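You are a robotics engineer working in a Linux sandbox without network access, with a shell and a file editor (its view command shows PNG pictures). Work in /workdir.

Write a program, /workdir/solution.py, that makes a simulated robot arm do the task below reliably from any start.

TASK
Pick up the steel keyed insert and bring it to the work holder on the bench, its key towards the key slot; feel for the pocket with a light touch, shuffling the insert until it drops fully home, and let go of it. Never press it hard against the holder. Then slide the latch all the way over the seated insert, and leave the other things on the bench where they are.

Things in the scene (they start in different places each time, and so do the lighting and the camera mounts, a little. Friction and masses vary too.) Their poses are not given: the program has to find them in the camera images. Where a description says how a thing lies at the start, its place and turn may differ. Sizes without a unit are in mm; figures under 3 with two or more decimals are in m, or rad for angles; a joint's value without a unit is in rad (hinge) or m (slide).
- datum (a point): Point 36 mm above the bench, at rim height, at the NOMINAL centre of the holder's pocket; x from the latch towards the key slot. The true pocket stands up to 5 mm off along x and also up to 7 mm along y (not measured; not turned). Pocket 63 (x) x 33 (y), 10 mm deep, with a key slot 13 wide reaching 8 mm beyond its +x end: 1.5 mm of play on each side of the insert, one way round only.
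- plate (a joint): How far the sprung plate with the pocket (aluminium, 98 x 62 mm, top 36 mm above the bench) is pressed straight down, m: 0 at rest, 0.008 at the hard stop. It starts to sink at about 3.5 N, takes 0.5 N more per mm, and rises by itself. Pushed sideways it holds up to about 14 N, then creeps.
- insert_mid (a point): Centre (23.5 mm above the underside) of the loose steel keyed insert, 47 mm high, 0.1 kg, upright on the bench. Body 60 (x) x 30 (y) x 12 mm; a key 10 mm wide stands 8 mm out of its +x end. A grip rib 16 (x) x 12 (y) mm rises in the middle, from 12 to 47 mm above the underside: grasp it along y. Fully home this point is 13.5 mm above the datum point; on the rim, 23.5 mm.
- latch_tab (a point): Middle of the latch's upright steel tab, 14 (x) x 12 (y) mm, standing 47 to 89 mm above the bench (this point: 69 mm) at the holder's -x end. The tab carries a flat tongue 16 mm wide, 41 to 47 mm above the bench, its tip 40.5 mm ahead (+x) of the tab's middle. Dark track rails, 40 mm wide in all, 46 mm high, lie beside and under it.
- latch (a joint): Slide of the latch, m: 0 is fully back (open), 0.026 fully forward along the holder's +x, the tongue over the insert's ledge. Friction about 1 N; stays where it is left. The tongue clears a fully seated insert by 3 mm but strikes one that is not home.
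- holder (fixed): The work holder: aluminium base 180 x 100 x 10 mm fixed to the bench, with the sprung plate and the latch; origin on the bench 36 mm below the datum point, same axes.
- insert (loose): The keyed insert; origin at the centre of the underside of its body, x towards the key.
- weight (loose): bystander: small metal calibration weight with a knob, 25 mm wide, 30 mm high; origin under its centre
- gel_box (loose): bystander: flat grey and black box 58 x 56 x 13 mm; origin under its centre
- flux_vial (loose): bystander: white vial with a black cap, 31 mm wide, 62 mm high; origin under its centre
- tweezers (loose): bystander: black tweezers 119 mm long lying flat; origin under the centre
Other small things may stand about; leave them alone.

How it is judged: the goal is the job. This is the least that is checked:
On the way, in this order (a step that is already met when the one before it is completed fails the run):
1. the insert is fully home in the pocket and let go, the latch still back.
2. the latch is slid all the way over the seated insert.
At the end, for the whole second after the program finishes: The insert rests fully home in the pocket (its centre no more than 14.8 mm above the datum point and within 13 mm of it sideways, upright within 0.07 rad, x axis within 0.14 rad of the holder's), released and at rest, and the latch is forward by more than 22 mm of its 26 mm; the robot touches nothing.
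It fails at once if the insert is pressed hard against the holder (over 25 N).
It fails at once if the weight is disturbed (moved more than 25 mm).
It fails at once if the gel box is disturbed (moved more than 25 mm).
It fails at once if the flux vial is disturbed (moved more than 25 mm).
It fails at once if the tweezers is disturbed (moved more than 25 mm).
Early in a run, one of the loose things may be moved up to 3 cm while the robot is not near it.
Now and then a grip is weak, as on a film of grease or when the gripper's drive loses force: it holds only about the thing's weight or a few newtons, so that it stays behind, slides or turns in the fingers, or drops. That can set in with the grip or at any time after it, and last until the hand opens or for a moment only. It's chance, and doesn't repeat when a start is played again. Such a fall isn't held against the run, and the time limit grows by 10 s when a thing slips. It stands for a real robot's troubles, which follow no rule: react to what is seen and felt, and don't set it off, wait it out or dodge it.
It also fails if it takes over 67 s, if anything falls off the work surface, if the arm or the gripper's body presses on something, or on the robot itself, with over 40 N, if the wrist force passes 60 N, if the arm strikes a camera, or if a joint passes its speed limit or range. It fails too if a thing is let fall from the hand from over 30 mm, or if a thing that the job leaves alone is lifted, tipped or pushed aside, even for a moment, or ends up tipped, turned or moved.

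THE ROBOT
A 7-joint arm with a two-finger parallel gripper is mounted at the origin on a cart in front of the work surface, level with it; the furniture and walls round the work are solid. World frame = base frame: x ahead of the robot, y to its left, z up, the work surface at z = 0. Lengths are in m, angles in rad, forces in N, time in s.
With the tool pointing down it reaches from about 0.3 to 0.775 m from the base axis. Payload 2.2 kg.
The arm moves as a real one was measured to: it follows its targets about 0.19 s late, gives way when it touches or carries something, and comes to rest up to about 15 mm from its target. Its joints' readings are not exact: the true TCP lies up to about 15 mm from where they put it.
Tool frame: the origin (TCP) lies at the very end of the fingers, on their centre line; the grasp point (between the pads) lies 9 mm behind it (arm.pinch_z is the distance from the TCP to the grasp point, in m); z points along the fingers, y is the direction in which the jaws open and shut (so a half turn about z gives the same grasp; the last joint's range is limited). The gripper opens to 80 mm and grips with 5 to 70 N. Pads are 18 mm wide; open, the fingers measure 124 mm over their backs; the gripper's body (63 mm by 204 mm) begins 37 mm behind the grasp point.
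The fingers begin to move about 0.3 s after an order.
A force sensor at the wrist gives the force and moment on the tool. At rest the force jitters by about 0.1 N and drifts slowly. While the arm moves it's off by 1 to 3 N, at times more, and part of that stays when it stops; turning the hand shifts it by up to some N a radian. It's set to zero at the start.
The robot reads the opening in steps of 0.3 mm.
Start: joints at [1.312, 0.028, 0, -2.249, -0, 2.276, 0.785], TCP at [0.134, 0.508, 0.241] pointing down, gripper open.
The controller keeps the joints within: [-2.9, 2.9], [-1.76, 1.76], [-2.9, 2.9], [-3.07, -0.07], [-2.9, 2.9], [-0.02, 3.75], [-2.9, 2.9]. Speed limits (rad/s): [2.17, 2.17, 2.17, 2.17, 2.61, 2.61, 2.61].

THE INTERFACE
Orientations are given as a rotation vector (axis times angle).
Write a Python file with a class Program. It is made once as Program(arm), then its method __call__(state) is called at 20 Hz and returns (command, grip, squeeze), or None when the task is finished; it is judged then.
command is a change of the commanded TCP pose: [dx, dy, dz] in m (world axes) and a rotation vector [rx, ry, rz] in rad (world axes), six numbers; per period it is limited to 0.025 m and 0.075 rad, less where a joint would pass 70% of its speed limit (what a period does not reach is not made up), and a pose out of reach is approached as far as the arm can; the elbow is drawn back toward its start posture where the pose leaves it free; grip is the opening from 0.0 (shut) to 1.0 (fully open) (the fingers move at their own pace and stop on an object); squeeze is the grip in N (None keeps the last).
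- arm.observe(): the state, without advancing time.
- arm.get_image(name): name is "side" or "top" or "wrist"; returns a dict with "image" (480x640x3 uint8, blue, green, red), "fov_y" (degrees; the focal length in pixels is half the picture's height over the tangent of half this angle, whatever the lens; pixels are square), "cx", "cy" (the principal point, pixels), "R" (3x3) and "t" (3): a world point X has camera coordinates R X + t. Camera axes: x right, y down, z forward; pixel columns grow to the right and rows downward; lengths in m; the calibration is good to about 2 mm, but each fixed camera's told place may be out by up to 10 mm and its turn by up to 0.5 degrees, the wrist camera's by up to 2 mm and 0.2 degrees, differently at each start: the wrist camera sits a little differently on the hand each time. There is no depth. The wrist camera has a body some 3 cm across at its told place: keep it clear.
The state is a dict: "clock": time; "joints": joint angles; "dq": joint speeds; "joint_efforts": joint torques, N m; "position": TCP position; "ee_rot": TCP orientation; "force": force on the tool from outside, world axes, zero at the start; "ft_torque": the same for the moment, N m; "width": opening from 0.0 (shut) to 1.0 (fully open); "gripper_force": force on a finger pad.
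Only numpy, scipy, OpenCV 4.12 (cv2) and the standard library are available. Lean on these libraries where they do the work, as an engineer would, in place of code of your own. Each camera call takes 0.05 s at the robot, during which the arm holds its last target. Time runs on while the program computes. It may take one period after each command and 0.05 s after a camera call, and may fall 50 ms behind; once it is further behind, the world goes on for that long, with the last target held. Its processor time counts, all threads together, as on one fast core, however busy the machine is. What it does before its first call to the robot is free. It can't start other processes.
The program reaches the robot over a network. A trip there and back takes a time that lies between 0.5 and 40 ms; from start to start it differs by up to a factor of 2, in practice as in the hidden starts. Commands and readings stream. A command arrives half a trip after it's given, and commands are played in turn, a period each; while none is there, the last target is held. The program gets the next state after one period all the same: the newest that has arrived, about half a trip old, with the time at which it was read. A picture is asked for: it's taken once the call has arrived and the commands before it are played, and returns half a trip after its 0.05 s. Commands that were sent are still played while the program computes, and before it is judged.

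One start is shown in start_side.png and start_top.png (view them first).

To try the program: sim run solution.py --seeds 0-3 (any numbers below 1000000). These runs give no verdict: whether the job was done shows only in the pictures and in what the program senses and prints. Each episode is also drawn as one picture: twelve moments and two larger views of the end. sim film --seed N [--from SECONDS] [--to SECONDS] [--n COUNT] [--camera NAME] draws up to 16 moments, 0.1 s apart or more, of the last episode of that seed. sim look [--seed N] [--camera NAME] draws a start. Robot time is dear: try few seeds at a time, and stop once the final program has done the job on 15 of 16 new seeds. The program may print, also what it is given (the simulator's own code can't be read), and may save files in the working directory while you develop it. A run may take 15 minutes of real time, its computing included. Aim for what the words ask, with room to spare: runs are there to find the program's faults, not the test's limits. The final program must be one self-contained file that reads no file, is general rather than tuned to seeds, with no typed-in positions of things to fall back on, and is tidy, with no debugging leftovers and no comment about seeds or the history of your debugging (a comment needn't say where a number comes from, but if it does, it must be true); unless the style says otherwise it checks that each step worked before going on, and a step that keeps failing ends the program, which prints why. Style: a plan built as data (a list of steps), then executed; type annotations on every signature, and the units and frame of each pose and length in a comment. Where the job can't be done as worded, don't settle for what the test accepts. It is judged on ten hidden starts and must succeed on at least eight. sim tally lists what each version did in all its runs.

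View /workdir/start_side.png

View /workdir/start_top.png

```bash
cd /workdir; ls -la; sim --help; sim run --help; sim look --help; sim film --help; nproc; python3 -V
```

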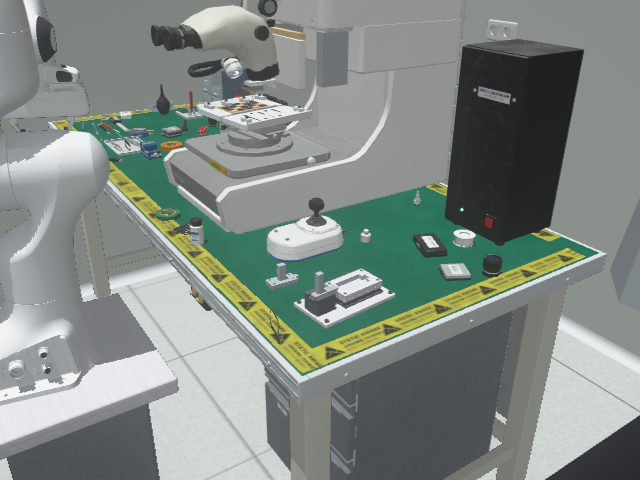

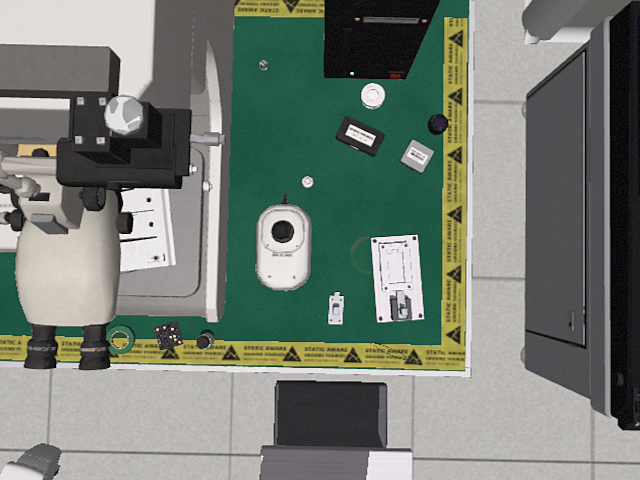

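```text
total 868
drwxr-xr-x  3 agent agent   4096 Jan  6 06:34 .
drwxr-xr-x 23 root  root    4096 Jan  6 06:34 ..
drwxr-xr-x  2 agent agent   4096 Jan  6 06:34 pics
-rw-r--r--  1 agent agent 361854 Jan  1  1970 start_side.png
-rw-r--r--  1 agent agent 509175 Jan  1  1970 start_top.png
usage: sim [-h] {run,look,film,tally} ...

positional arguments:
  {run,look,film,tally}

options:
  -h, --help            show this help message and exit
usage: sim run [-h] [--seeds SEEDS] [--film] program

positional arguments:
  program

options:
  -h, --help     show this help message and exit
  --seeds SEEDS
  --film
usage: sim look [-h] [--seed SEED] [--camera CAMERA]

options:
  -h, --help       show this help message and exit
  --seed SEED
  --camera CAMERA
usage: sim film [-h] [--seed SEED] [--from START] [--to STOP] [--n N]
                [--camera CAMERA]

options:
  -h, --help       show this help message and exit
  --seed SEED
  --from START
  --to STOP
  --n N
  --camera CAMERA
4
Python 3.13.15
```

```bash
cd /workdir; for s in 0 1 2 3 4 5 6 7; do sim look --seed $s --camera top; done; sim look --seed 0 --camera wrist; sim look --seed 0; ls pics
```

```text
picture: /workdir/pics/look_1.png
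picture: /workdir/pics/look_2.png
picture: /workdir/pics/look_3.png
picture: /workdir/pics/look_4.png
picture: /workdir/pics/look_5.png
picture: /workdir/pics/look_6.png
picture: /workdir/pics/look_7.png
picture: /workdir/pics/look_8.png
picture: /workdir/pics/look_9.png
picture: /workdir/pics/look_10.png
look_1.png
look_10.png
look_2.png
look_3.png
look_4.png
look_5.png
look_6.png
look_7.png
look_8.png
look_9.png
```

```bash
cd /workdir; python3 -c "
import cv2,numpy as np
ims=[cv2.imread(f'pics/look_{i}.png') for i in range(1,11)]
print([i.shape for i in ims])
c=[cv2.resize(i[120:400,200:500],None,fx=1.6,fy=1.6,interpolation=cv2.INTER_CUBIC) for i in ims[:8]]
cv2.imwrite('m.png',np.vstack([np.hstack(c[:4]),np.hstack(c[4:])]))
"
```

View /workdir/m.png

View /workdir/pics/look_9.png

```text
[(480, 640, 3), (480, 640, 3), (480, 640, 3), (480, 640, 3), (480, 640, 3), (480, 640, 3), (480, 640, 3), (480, 640, 3), (480, 640, 3), (480, 640, 3)]
```

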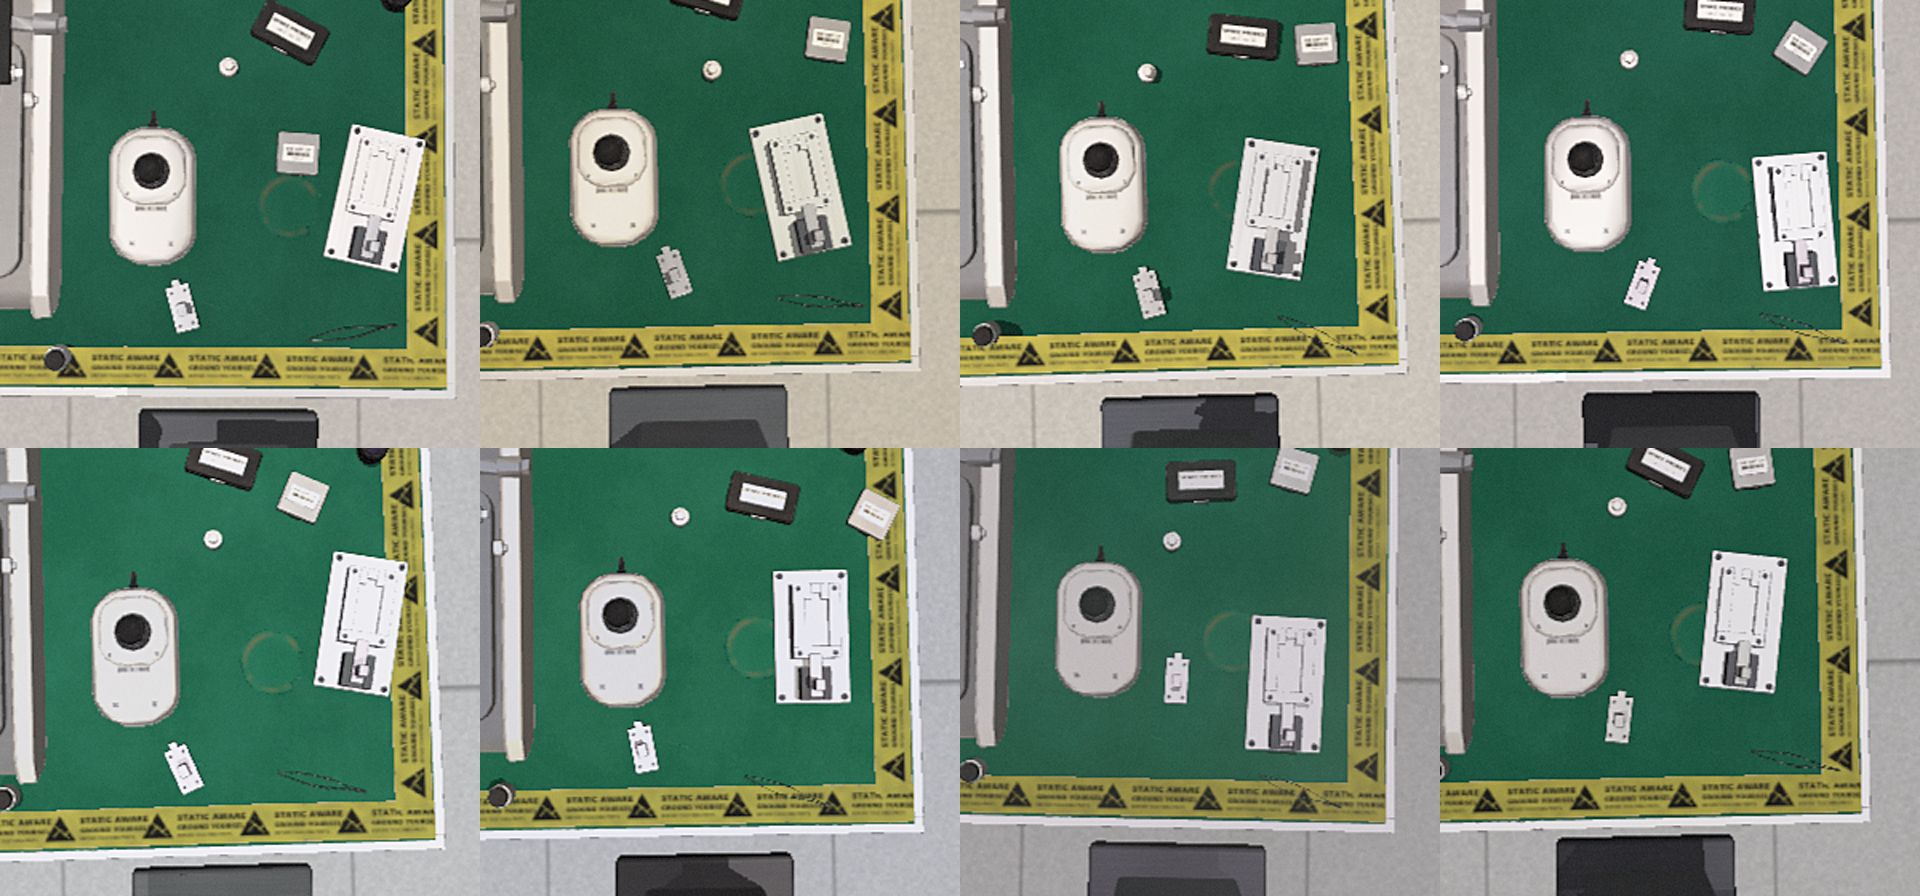

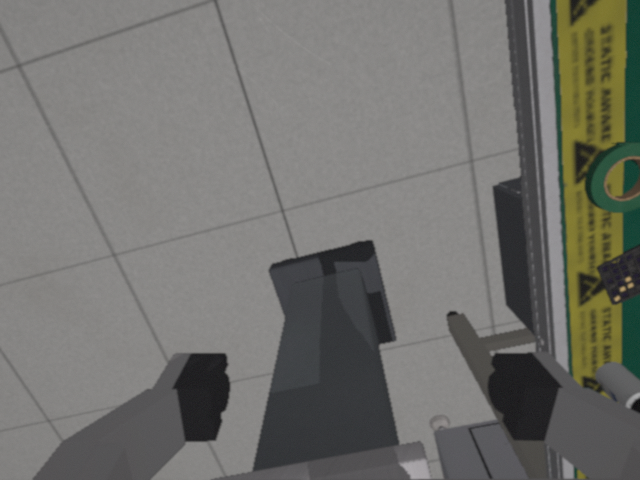

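```bash
cd /workdir; mkdir -p d; cat > p0.py <<'E'
import numpy as np, pickle, time
np.set_printoptions(precision=4,suppress=True)
class Program:
    def __init__(s,arm):
        s.arm=arm
        print([a for a in dir(arm) if not a.startswith('_')], arm.pinch_z)
        st=arm.observe(); print(st)
        o={}
        for n in('top','side','wrist'):
            im=arm.get_image(n); o[n]=im
            print(n,{k:v for k,v in im.items() if k!='image'}, -np.array(im['R']).T@im['t'])
        o['st']=st
        pickle.dump(o,open(f'd/start_{time.time():.3f}.pkl','wb'))
    def __call__(s,st): return None
E
sim run p0.py --seeds 0; ls d
```

```text
seed 0: ran (1.54 s)
  peaks (forces smoothed over 0.04 s; joint_speed as a share of its limit): {'wrist_N': 0.04, 'joint_speed': 0.0}
  printed:
    ['PlanningError', 'get_image', 'observe', 'pinch_z'] 0.0088
    {'clock': 0.0, 'joints': array([ 1.3119,  0.0266, -0.0013, -2.2481, -0.    ,  2.2765,  0.7854]), 'dq': array([-0.0028, -0.0011, -0.0022, -0.0001,  0.0012,  0.0039,  0.0006]), 'joint_efforts': array([  0.1717, -28.881 ,   0.2793,  20.6611,   0.4647,   2.2016,
            -0.0558]), 'position': array([0.1352, 0.5077, 0.242 ]), 'ee_rot': array([-2.4901, -1.9138, -0.0022]), 'force': array([0., 0., 0.]), 'ft_torque': array([-0.0019, -0.0012, -0.0029]), 'gripper_force': 0.0, 'width': 0.9994285714285716}
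    top {'fov_y': 40.6150402706943, 'cx': 324.96615357326283, 'cy': 234.7269111711226, 'R': array([[-0.0002, -1.    ,  0.0011],
           [-0.9988,  0.0001, -0.0482],
           [ 0.0482, -0.0011, -0.9988]]), 't': array([0.0597, 0.5932, 1.3589])} [0.527  0.0611 1.3858]
    side {'fov_y': 43.25427722547035, 'cx': 326.3330735371115, 'cy': 239.45692657388562, 'R': array([[ 0.8154, -0.5784, -0.0246],
           [-0.2666, -0.3375, -0.9028],
           [ 0.5139,  0.7426, -0.4294]]), 't': array([-0.4448,  0.225 ,  1.025 ])} [-0.1041 -0.9426  0.6323]
    wrist {'fov_y': 66.94789608344558, 'cx': 321.00146909280966, 'cy': 243.44073572605714, 'R': array([[ 0.9664, -0.2569,  0.0006],
           [-0.2422, -0.9103,  0.3358],
           [-0.0857, -0.3247, -0.9419]]), 't': array([0.0103, 0.4515, 0.5153])} [0.1436 0.581  0.3338]
1 run
start_1799217456.494.pkl
```

```bash
cd /workdir; cat > u.py <<'E'
import numpy as np, pickle, glob, cv2
np.set_printoptions(precision=4,suppress=True,linewidth=170)
def ray(im,p):
    f=240/np.tan(np.radians(im['fov_y'])/2); R=np.array(im['R']); 
    return -R.T@im['t'], R.T@np.array([(p[0]-im['cx'])/f,(p[1]-im['cy'])/f,1])
def onz(im,p,z):
    c,d=ray(im,p); return c+d*(z-c[2])/d[2]
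def tri(*a):
    A=np.zeros((3,3));b=np.zeros(3)
    for im,p in a:
        c,d=ray(im,p);d/=np.linalg.norm(d);M=np.eye(3)-np.outer(d,d);A+=M;b+=M@c
    return np.linalg.solve(A,b)
E
python3 -c "
from u import *
o=pickle.load(open(glob.glob('d/start*')[0],'rb'))
cv2.imwrite('m.png',cv2.resize(np.hstack([o['top']['image'],o['side']['image']]),None,fx=1.5,fy=1.5,interpolation=cv2.INTER_CUBIC))
"
```

View /workdir/m.png

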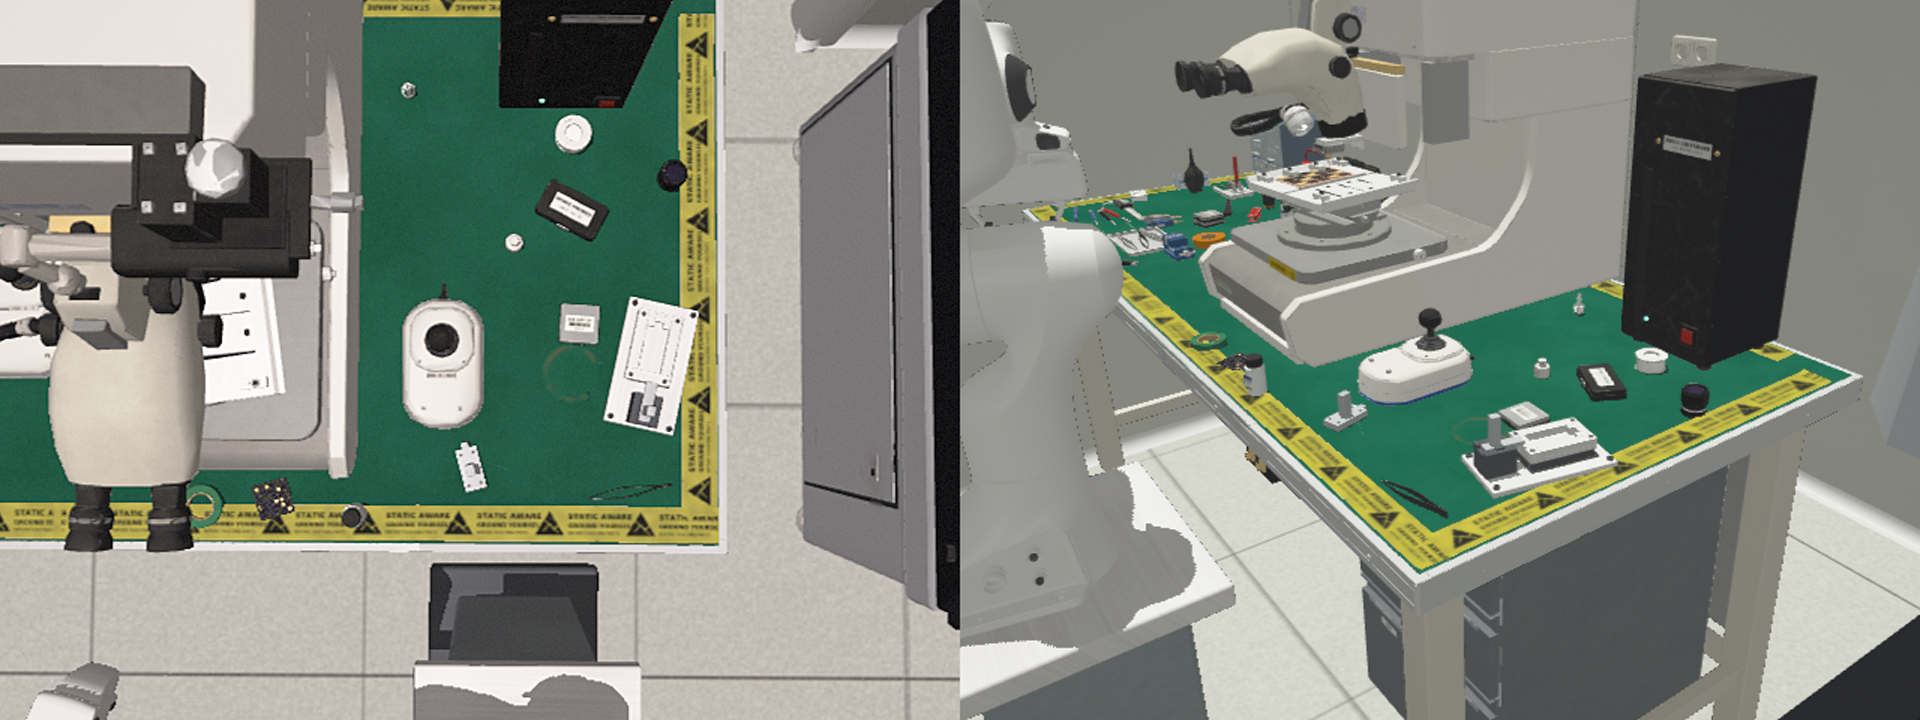

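```bash
cd /workdir; python3 -c "
from u import *
o=pickle.load(open(glob.glob('d/start*')[0],'rb'));T,S=o['top'],o['side']
def t(a,b): return tri((T,np.array(a)/1.5),(S,(np.array(b)-[960,0])/1.5))
print('eye',t((170,545),(1200,82)))
print('joy',t((438,338),(1429,318)))
print('mic corner',t((345,472),(1315,360)))
print('ins',onz(T,(470/1.5,468/1.5),.012))
for p in [(635,302),(694,316),(609,416),(669,430)]: print(onz(T,np.array(p)/1.5,.01))
for p in [(362,0),(725,0),(725,550),(362,550),(443,428),(351,516)]: print(onz(T,np.array(p)/1.5,.0))
"
```

```text
eye [0.3835 0.3677 0.4395]
joy [0.605  0.1276 0.093 ]
mic corner [0.4415 0.2489 0.0254]
ins [0.4302 0.0842 0.012 ]
[ 0.6646 -0.1499  0.01  ]
[ 0.6446 -0.2334  0.01  ]
[ 0.5031 -0.112   0.01  ]
[ 0.4833 -0.1965  0.01  ]
[1.1055 0.2416 0.    ]
[ 1.1057 -0.2854  0.    ]
[ 0.3139 -0.2759  0.    ]
[0.3141 0.2368 0.    ]
[0.4859 0.1228 0.    ]
[0.3618 0.2527 0.    ]
```

```bash
cd /workdir; cat > p1.py <<'E'
import numpy as np, pickle, time
from scipy.spatial.transform import Rotation as Rot
np.set_printoptions(precision=4,suppress=True)
def down(y): return Rot.from_euler('z',y)*Rot.from_euler('x',np.pi)
class Program:
    def __init__(s,arm):
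        s.arm=arm; s.st=arm.observe(); s.p=s.st['position'].copy(); s.r=Rot.from_rotvec(s.st['ee_rot']); s.g=s.run(); s.log=[]; s.ims=[]; s.grip=1.
    def move(s,p,yaw,T,hold=1.):
        p0,r0=s.p.copy(),s.r; dr=(down(yaw)*r0.inv()).as_rotvec(); n=int(T*20)
        for i in range(1,n+1):
            u=i/n; u=u*u*(3-2*u)
            pn=p0+(np.array(p)-p0)*u; rn=Rot.from_rotvec(dr*u)*r0
            c=np.r_[pn-s.p,(rn*s.r.inv()).as_rotvec()]; s.p,s.r=pn,rn
            yield c
        for i in range(int(hold*20)): yield np.zeros(6)
        if hold: print(round(s.st['clock'],2),s.p,(s.st['position']-s.p)*1e3,(Rot.from_rotvec(s.st['ee_rot'])*s.r.inv()).as_rotvec(),s.st['force'])
    def snap(s):
        im=s.arm.get_image('wrist'); im['st']=s.st; s.ims.append(im)
    def run(s):
        yield from s.move([.40,.05,.24],0,3); s.snap()
        yield from s.move([.575,-.173,.17],-.23,2); s.snap()
        yield from s.move([.565,-.170,.12],-.23,1); s.snap()
        yield from s.move([.43,.084,.15],.2,2); s.snap()
        yield from s.move([.43,.084,.08],.2,1); s.snap()
        for d in np.eye(3):
            b=s.p.copy()
            yield from s.move(b+d*.02,.2,2,0)
            yield from s.move(b,.2,2,.3)
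        s.grip=.15
        yield from s.move(b,.2,.1,1.5); s.snap()
        pickle.dump((s.log,s.ims),open('d/p1.pkl','wb'))
    def __call__(s,st):
        s.st=st; s.log.append((st,s.p.copy(),s.r.as_rotvec()))
        c=next(s.g,None)
        return None if c is None else (c,s.grip,None)
E
sim run p1.py --seeds 0; python3 -c "
from u import *
l,ims=pickle.load(open('d/p1.pkl','rb'))
c=[i['image'] for i in ims]
cv2.imwrite('m.png',np.vstack([np.hstack(c[:3]),np.hstack(c[3:])]))
import matplotlib
"
```

View /workdir/m.png

```text
seed 0: ran (30.3 s)
  peaks (forces smoothed over 0.04 s; joint_speed as a share of its limit): {'wrist_N': 0.57, 'joint_speed': 0.24}
  printed:
    3.98 [0.4  0.05 0.24] [-4.4881 -2.3212  0.7045] [-0.0125  0.0088  0.0026] [ 0.8217 -1.1113 -0.0291]
    7.07 [ 0.575 -0.173  0.17 ] [-0.6151  0.5165 -0.8747] [-0.0065 -0.015  -0.0016] [ 0.7621 -1.335   0.0185]
    9.15 [ 0.565 -0.17   0.12 ] [0.0164 0.4248 1.3626] [0.0107 0.0114 0.0082] [ 0.8988 -1.567   0.1092]
    12.23 [0.43  0.084 0.15 ] [ 3.8717 -1.3115 -2.7804] [0.0012 0.0208 0.0111] [ 1.1578 -0.6666 -0.2124]
    14.32 [0.43  0.084 0.08 ] [-3.246  -2.4246  1.0031] [0.0043 0.0139 0.0082] [ 0.8081 -0.6395  0.1634]
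    18.7 [0.43  0.084 0.08 ] [ 4.2046 -1.4547 -4.4694] [-0.0014  0.0163  0.0102] [ 1.1864 -0.9977  0.0085]
    23.0 [0.43  0.084 0.08 ] [ 3.4416  2.3011 -4.422 ] [-0.0066  0.0153 -0.0062] [ 1.0993 -0.7084 -0.1296]
    27.3 [0.43  0.084 0.08 ] [-1.6937  1.1948  2.5511] [-0.0058  0.0119 -0.0065] [ 1.1731 -0.867  -0.1646]
    28.9 [0.43  0.084 0.08 ] [-1.6785  1.1718  2.5553] [-0.0058  0.0118 -0.0065] [ 1.0762 -0.9885 -0.0353]
seed 0 drawn, picture: /workdir/pics/film_2_0.png
1 run
Traceback (most recent call last):
  File "<string>", line 6, in <module>
    import matplotlib
ModuleNotFoundError: No module named 'matplotlib'
```

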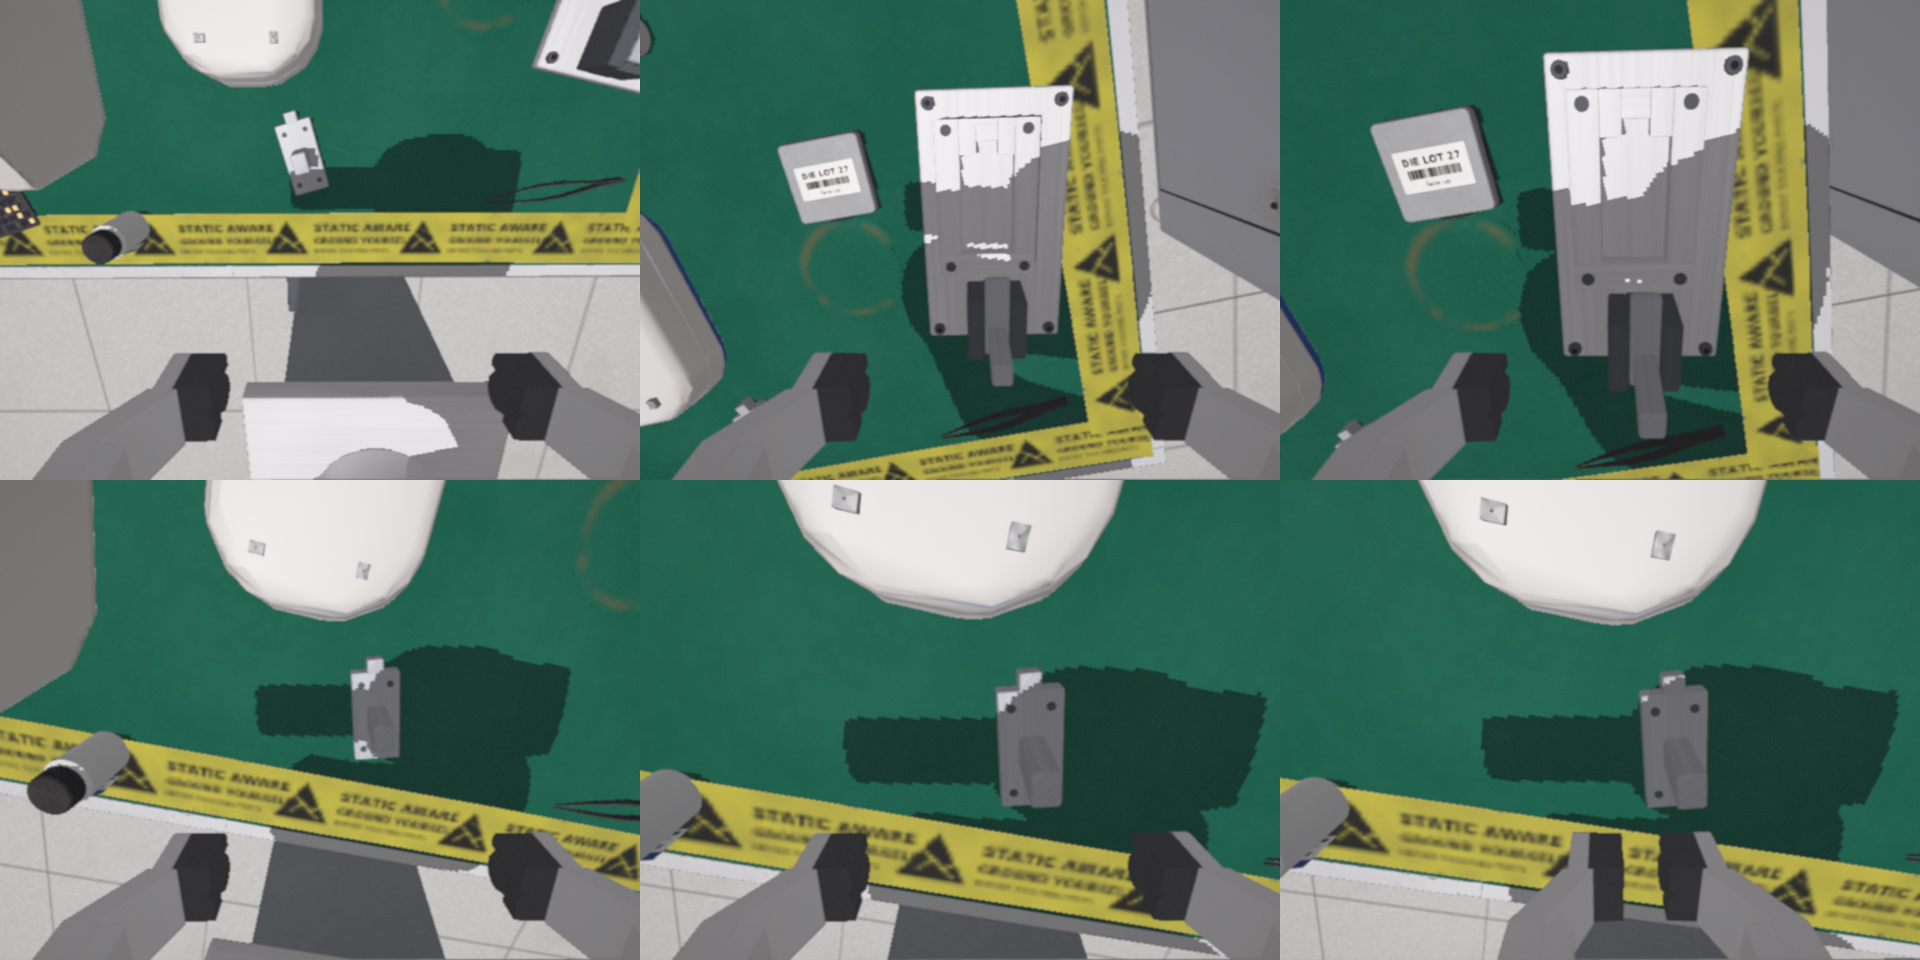

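```bash
cd /workdir; cat >> u.py <<'E'
def proj(im,X):
    f=240/np.tan(np.radians(im['fov_y'])/2); c=np.atleast_2d(X)@np.array(im['R']).T+im['t']
    return c[:,:2]/c[:,2:]*f+[im['cx'],im['cy']]
def rect(im,c,yaw,z,w,h,s):
    v,u=np.mgrid[:int(h/s),:int(w/s)]
    x=h/2-v*s;y=w/2-u*s
    X=np.stack([c[0]+np.cos(yaw)*x-np.sin(yaw)*y,c[1]+np.sin(yaw)*x+np.cos(yaw)*y,0*x+z],-1)
    p=proj(im,X.reshape(-1,3)).reshape(*u.shape,2).astype(np.float32)
    return cv2.remap(im['image'],p[...,0],p[...,1],cv2.INTER_CUBIC)
E
python3 -c "
from u import *
from scipy.spatial.transform import Rotation as Rot
l,ims=pickle.load(open('d/p1.pkl','rb'))
for im in ims:
    R=Rot.from_rotvec(im['st']['ee_rot']).as_matrix(); c=-im['R'].T@im['t']; print(R.T@(c-im['st']['position']), Rot.from_matrix(R.T@im['R'].T).as_rotvec())
o=lambda p,k:(p[0]-640*k,p[1])
for a,b in [((927,103),(1559,69)),((1061,99),(1733,65)),((939,328),(1574,349)),((1048,327),(1705,349)),((945,130),(1581,104)),((1028,128),(1691,101)),((951,267),(1588,279)),((1024,266),(1680,279))]:
    print(tri((ims[1],o(a,1)),(ims[2],o(b,2))),onz(ims[2],o(b,2),.01),onz(ims[2],o(b,2),.036))
c=[rect(ims[2],(.58,-.178),-.24,.036,.13,.2,.0002),rect(ims[1],(.58,-.178),-.24,.036,.13,.2,.0002),rect(ims[5],(.43,.084),.2,.012,.06,.1,.0001)]
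cv2.imwrite('m.png',np.hstack(c))
for st,p,r in l[280:560:3]: print(round(st['clock'],2),(p-[.43,.084,.08])*1e3,(st['position']-[.43,.084,.08])*1e3,st['force'].round(2),round(st['width'],3))
"
```

View /workdir/m.png

```text
[ 0.0731 -0.0107 -0.0917] [-0.2706 -0.2696  1.5543]
[ 0.0732 -0.0107 -0.0916] [-0.27   -0.2701  1.5535]
[ 0.0731 -0.0107 -0.0916] [-0.2705 -0.2695  1.5532]
[ 0.0731 -0.0107 -0.0917] [-0.2705 -0.2696  1.5535]
[ 0.0731 -0.0107 -0.0916] [-0.2706 -0.2695  1.5535]
[ 0.0731 -0.0107 -0.0917] [-0.2705 -0.2696  1.5535]
[ 0.6599 -0.161   0.0356] [ 0.6626 -0.1581  0.01  ] [ 0.6597 -0.1604  0.036 ]
[ 0.6447 -0.2458  0.0045] [ 0.6452 -0.2436  0.01  ] [ 0.6445 -0.2349  0.036 ]
[ 0.5058 -0.128   0.023 ] [ 0.4969 -0.1241  0.01  ] [ 0.5153 -0.1308  0.036 ]
[ 0.4788 -0.2098  0.0105] [ 0.4783 -0.2092  0.01  ] [ 0.499 -0.205  0.036]
[ 0.6433 -0.1685  0.0602] [ 0.6442 -0.165   0.01  ] [ 0.6436 -0.1664  0.036 ]
[ 0.6329 -0.2182  0.0236] [ 0.6331 -0.2209  0.01  ] [ 0.6339 -0.2151  0.036 ]
[ 0.5589 -0.1505  0.0399] [ 0.5453 -0.1452  0.01  ] [ 0.5574 -0.1492  0.036 ]
[ 0.5418 -0.1991  0.0262] [ 0.533  -0.2005  0.01  ] [ 0.5468 -0.1974  0.036 ]
14.32 [0. 0. 0.] [-3.246  -2.4246  1.0031] [ 0.81 -0.64  0.16] 0.999
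14.55 [0.3206 0.     0.    ] [-3.2441 -2.4505  0.9941] [ 0.8  -0.73  0.12] 0.999
14.7 [1.215 0.    0.   ] [-3.1211 -2.4865  1.0516] [ 0.98 -0.9   0.07] 0.999
14.85 [2.5819 0.     0.    ] [-2.5554 -2.5321  1.3431] [ 0.82 -0.97 -0.  ] 0.999
15.0 [4.32 0.   0.  ] [-1.4817 -2.5525  1.9125] [ 0.74 -0.9  -0.21] 0.999
15.15 [6.3281 0.     0.    ] [ 0.0111 -2.5495  2.5632] [ 0.35 -0.77 -0.1 ] 0.999
15.3 [8.505 0.    0.   ] [ 1.8835 -2.5088  2.8556] [ 0.9  -1.   -0.15] 0.999
15.45 [10.7494  0.      0.    ] [ 4.0628 -2.4497  2.8557] [ 1.03 -0.7  -0.01] 0.999
15.6 [12.96  0.    0.  ] [ 6.4289 -2.3702  2.7532] [ 0.99 -1.37  0.06] 0.999
15.75 [15.0356  0.      0.    ] [ 8.8388 -2.2833  2.6364] [ 1.39 -0.95 -0.26] 0.999
15.9 [16.875  0.     0.   ] [11.1731 -2.1983  2.5205] [ 0.99 -0.71 -0.23] 0.999
16.05 [18.3769  0.      0.    ] [13.3095 -2.109   2.3978] [ 0.76 -0.86 -0.06] 0.999
16.2 [19.44  0.    0.  ] [15.147  -2.0402  2.2627] [ 0.92 -0.94 -0.2 ] 0.999
16.35 [19.9631  0.      0.    ] [16.5785 -1.9831  2.1176] [ 0.79 -0.83  0.1 ] 0.999
16.5 [19.855  0.     0.   ] [17.4887 -1.9454  1.9667] [ 0.95 -0.71 -0.13] 0.999
16.65 [19.1406  0.      0.    ] [17.7839 -1.937   1.8225] [ 0.88 -0.73 -0.03] 0.999
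16.8 [17.92  0.    0.  ] [17.7403 -1.8807  1.7628] [ 0.97 -0.74  0.09] 0.999
16.95 [16.2944  0.      0.    ] [17.7061 -1.7323  1.7576] [ 0.99 -0.87 -0.01] 0.999
17.1 [14.365  0.     0.   ] [17.6697 -1.5147  1.7585] [ 1.09 -0.62  0.01] 0.999
17.25 [12.2331  0.      0.    ] [17.5955 -1.2556  1.743 ] [ 0.63 -0.69 -0.03] 0.999
17.4 [10.  0.  0.] [16.6226 -1.1261  1.2136] [ 0.73 -1.02  0.01] 0.999
17.55 [7.7669 0.     0.    ] [14.6647 -1.1391  0.1208] [ 1.01 -0.87 -0.5 ] 0.999
17.7 [5.635 0.    0.   ] [12.5394 -1.184  -1.0518] [ 0.64 -0.84 -0.26] 0.999
17.85 [3.7056 0.     0.    ] [10.5191 -1.2199 -2.1594] [ 0.89 -0.43 -0.39] 0.999
18.0 [2.08 0.   0.  ] [ 8.6613 -1.26   -3.1708] [ 1.04 -0.52  0.12] 0.999
18.15 [0.8594 0.     0.    ] [ 7.0368 -1.2926 -4.0489] [ 1.16 -0.81 -0.01] 0.999
18.3 [0.145 0.    0.   ] [ 5.7111 -1.3347 -4.6407] [ 1.45 -1.   -0.03] 0.999
18.45 [0. 0. 0.] [ 4.7597 -1.3847 -4.7389] [ 0.84 -1.07  0.  ] 0.999
18.6 [0. 0. 0.] [ 4.2925 -1.4351 -4.5767] [ 0.83 -0.94  0.24] 0.999
18.75 [0.     0.0369 0.    ] [ 4.1944 -1.4671 -4.4327] [ 1.07 -0.95 -0.06] 0.999
18.9 [0.   0.56 0.  ] [ 4.1886 -1.4858 -4.402 ] [ 1.02 -0.99 -0.13] 0.999
19.05 [0.     1.6231 0.    ] [ 4.145  -1.2752 -4.4062] [ 1.25 -1.14  0.05] 0.999
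19.2 [0.    3.125 0.   ] [ 4.019  -0.5983 -4.4029] [ 1.08 -1.02  0.07] 0.999
19.35 [0.     4.9644 0.    ] [ 3.801   0.5248 -4.4035] [ 0.93 -0.97 -0.36] 0.999
19.5 [0.   7.04 0.  ] [ 3.4921  2.074  -4.4075] [ 0.99 -0.83 -0.11] 0.999
19.65 [0.     9.2506 0.    ] [ 3.1217  3.9328 -4.4053] [ 1.08 -0.62  0.11] 0.999
19.8 [ 0.    11.495  0.   ] [ 2.707   5.9411 -4.4053] [ 0.98 -0.51  0.03] 0.999
19.95 [ 0.     13.6719  0.    ] [ 2.2757  8.0066 -4.4023] [ 0.83 -1.06  0.13] 0.999
20.1 [ 0.   15.68  0.  ] [ 1.8363 10.0353 -4.4062] [ 0.97 -0.9   0.08] 0.999
20.25 [ 0.     17.4181  0.    ] [ 1.4152 11.9535 -4.404 ] [ 0.93 -0.78 -0.1 ] 0.999
20.4 [ 0.    18.785  0.   ] [ 1.0297 13.6787 -4.404 ] [ 0.83 -1.01  0.05] 0.999
20.55 [ 0.     19.6794  0.    ] [ 0.7021 15.1113 -4.4026] [ 1.09 -1.03 -0.26] 0.999
20.7 [ 0. 20.  0.] [ 0.4559 16.1778 -4.4028] [ 1.26 -0.79 -0.3 ] 0.999
20.85 [ 0.     19.6794  0.    ] [ 0.3155 16.7768 -4.4036] [ 1.06 -0.96  0.12] 0.999
21.0 [ 0.    18.785  0.   ] [ 0.2921 16.8783 -4.4038] [ 0.9  -0.93  0.  ] 0.999
21.15 [ 0.     17.4181  0.    ] [ 0.2965 16.8465 -4.4045] [ 1.18 -0.68 -0.13] 0.999
21.3 [ 0.   15.68  0.  ] [ 0.429  16.2608 -4.4117] [ 0.99 -0.41 -0.12] 0.999
21.45 [ 0.     13.6719  0.    ] [ 0.6977 15.1032 -4.4135] [ 1.13 -0.69 -0.05] 0.999
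21.6 [ 0.    11.495  0.   ] [ 1.0153 13.7292 -4.411 ] [ 1.27 -0.75 -0.08] 0.999
21.75 [0.     9.2506 0.    ] [ 1.3385 12.2566 -4.4193] [ 1.   -0.1  -0.29] 0.999
21.9 [0.   7.04 0.  ] [ 1.6806 10.7295 -4.4179] [ 0.96 -0.62  0.02] 0.999
22.05 [0.     4.9644 0.    ] [ 2.0095  9.2046 -4.4207] [ 0.81 -0.67  0.18] 0.999
22.2 [0.    3.125 0.   ] [ 2.3192  7.7519 -4.423 ] [ 0.97 -0.67 -0.12] 0.999
22.35 [0.     1.6231 0.    ] [ 2.6381  6.2288 -4.4218] [ 0.89 -0.3  -0.16] 0.999
22.5 [0.   0.56 0.  ] [ 2.9809  4.5658 -4.4245] [ 1.01 -0.63 -0.05] 0.999
22.65 [0.     0.0369 0.    ] [ 3.2538  3.2308 -4.423 ] [ 0.86 -0.93  0.02] 0.999
22.8 [0. 0. 0.] [ 3.4048  2.4806 -4.4214] [ 1.09 -0.64 -0.24] 0.999
22.95 [0. 0. 0.] [ 3.4386  2.2985 -4.4233] [ 1.06 -0.63 -0.07] 0.999
23.1 [0.    0.    0.145] [ 3.4429  2.3024 -4.4205] [ 1.   -0.52 -0.16] 0.999
23.25 [0.     0.     0.8594] [ 3.459   2.3045 -4.3883] [ 1.08 -0.63 -0.15] 0.999
23.4 [0.   0.   2.08] [ 3.6164  2.3355 -4.0739] [ 1.06 -0.67 -0.02] 0.999
23.55 [0.     0.     3.7056] [ 3.908  2.398 -3.292] [ 1.12 -0.64  0.03] 0.999
23.7 [0.    0.    5.635] [ 4.2947  2.4793 -2.0361] [ 0.72 -0.95  0.15] 0.999
23.85 [0.     0.     7.7669] [ 4.7359  2.5716 -0.4059] [ 1.08 -0.71 -0.18] 0.999
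24.0 [ 0.  0. 10.] [5.2044 2.6685 1.4724] [ 0.69 -0.94 -0.34] 0.999
24.15 [ 0.      0.     12.2331] [5.6764 2.7627 3.4923] [ 1.08 -0.79  0.  ] 0.999
24.3 [ 0.     0.    14.365] [6.1517 2.8614 5.5698] [ 1.24 -1.03 -0.18] 0.999
24.45 [ 0.      0.     16.2944] [6.6046 2.9597 7.6092] [ 0.83 -1.17 -0.  ] 0.999
24.6 [ 0.    0.   17.92] [6.8852 3.0211 9.4927] [ 0.97 -0.62  0.17] 0.999
24.75 [ 0.      0.     19.1406] [ 6.9055  3.0248 11.2524] [ 0.49 -0.77 -0.1 ] 0.999
24.9 [ 0.     0.    19.855] [ 6.9248  3.022  12.8045] [ 0.81 -0.74 -0.06] 0.999
25.05 [ 0.      0.     19.9631] [ 6.9     3.0137 13.906 ] [ 1.07 -0.9  -0.12] 0.999
25.2 [ 0.    0.   19.44] [ 6.8349  3.0047 14.4164] [ 0.95 -0.78 -0.08] 0.999
25.35 [ 0.      0.     18.3769] [ 6.6299  2.9621 14.3451] [ 0.63 -0.86 -0.2 ] 0.999
25.5 [ 0.     0.    16.875] [ 6.2256  2.8797 14.103 ] [ 0.96 -0.62 -0.13] 0.999
25.65 [ 0.      0.     15.0356] [ 5.6487  2.7659 13.758 ] [ 1.06 -0.86 -0.04] 0.999
25.8 [ 0.    0.   12.96] [ 4.9094  2.6183 13.3171] [ 0.69 -0.9   0.08] 0.999
25.95 [ 0.      0.     10.7494] [ 4.0669  2.4475 12.8146] [ 1.06 -0.74  0.3 ] 0.999
26.1 [0.    0.    8.505] [ 3.1588  2.2578 12.2776] [ 1.01 -0.93  0.53] 0.999
26.25 [0.     0.     6.3281] [ 2.2874  2.0769 11.4737] [ 1.05 -0.92  0.24] 0.999
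26.4 [0.   0.   4.32] [1.4096 1.8864 9.8743] [ 0.97 -1.12  0.12] 0.999
26.55 [0.     0.     2.5819] [0.3146 1.642  7.8581] [ 0.96 -1.02 -0.29] 0.999
26.7 [0.    0.    1.215] [-0.6937  1.4147  6.0168] [ 0.84 -0.7  -0.13] 0.999
26.85 [0.     0.     0.3206] [-1.3431  1.2743  4.5738] [ 0.55 -0.93 -0.02] 0.999
27.0 [0. 0. 0.] [-1.5275  1.2362  3.4849] [ 0.69 -0.79  0.12] 0.999
27.15 [0. 0. 0.] [-1.6461  1.2067  2.7648] [ 1.12 -0.97 -0.05] 0.999
27.3 [0. 0. 0.] [-1.6937  1.1948  2.5511] [ 1.17 -0.87 -0.16] 0.999
27.45 [0. 0. 0.] [-1.6807  1.1946  2.5568] [ 1.01 -0.91 -0.16] 0.999
27.6 [0. 0. 0.] [-1.6852  1.1913  2.5529] [ 1.08 -0.99 -0.04] 0.999
27.75 [0. 0. 0.] [-1.6825  1.191   2.5538] [ 1.04 -0.91 -0.12] 0.905
27.9 [0. 0. 0.] [-1.6827  1.1902  2.553 ] [ 0.96 -0.93 -0.05] 0.723
28.05 [0. 0. 0.] [-1.6823  1.1824  2.5529] [ 1.   -0.87 -0.01] 0.537
28.2 [0. 0. 0.] [-1.6797  1.1761  2.5533] [ 1.04 -0.84 -0.26] 0.349
28.35 [0. 0. 0.] [-1.6796  1.1779  2.5556] [ 0.99 -0.99 -0.18] 0.176
```

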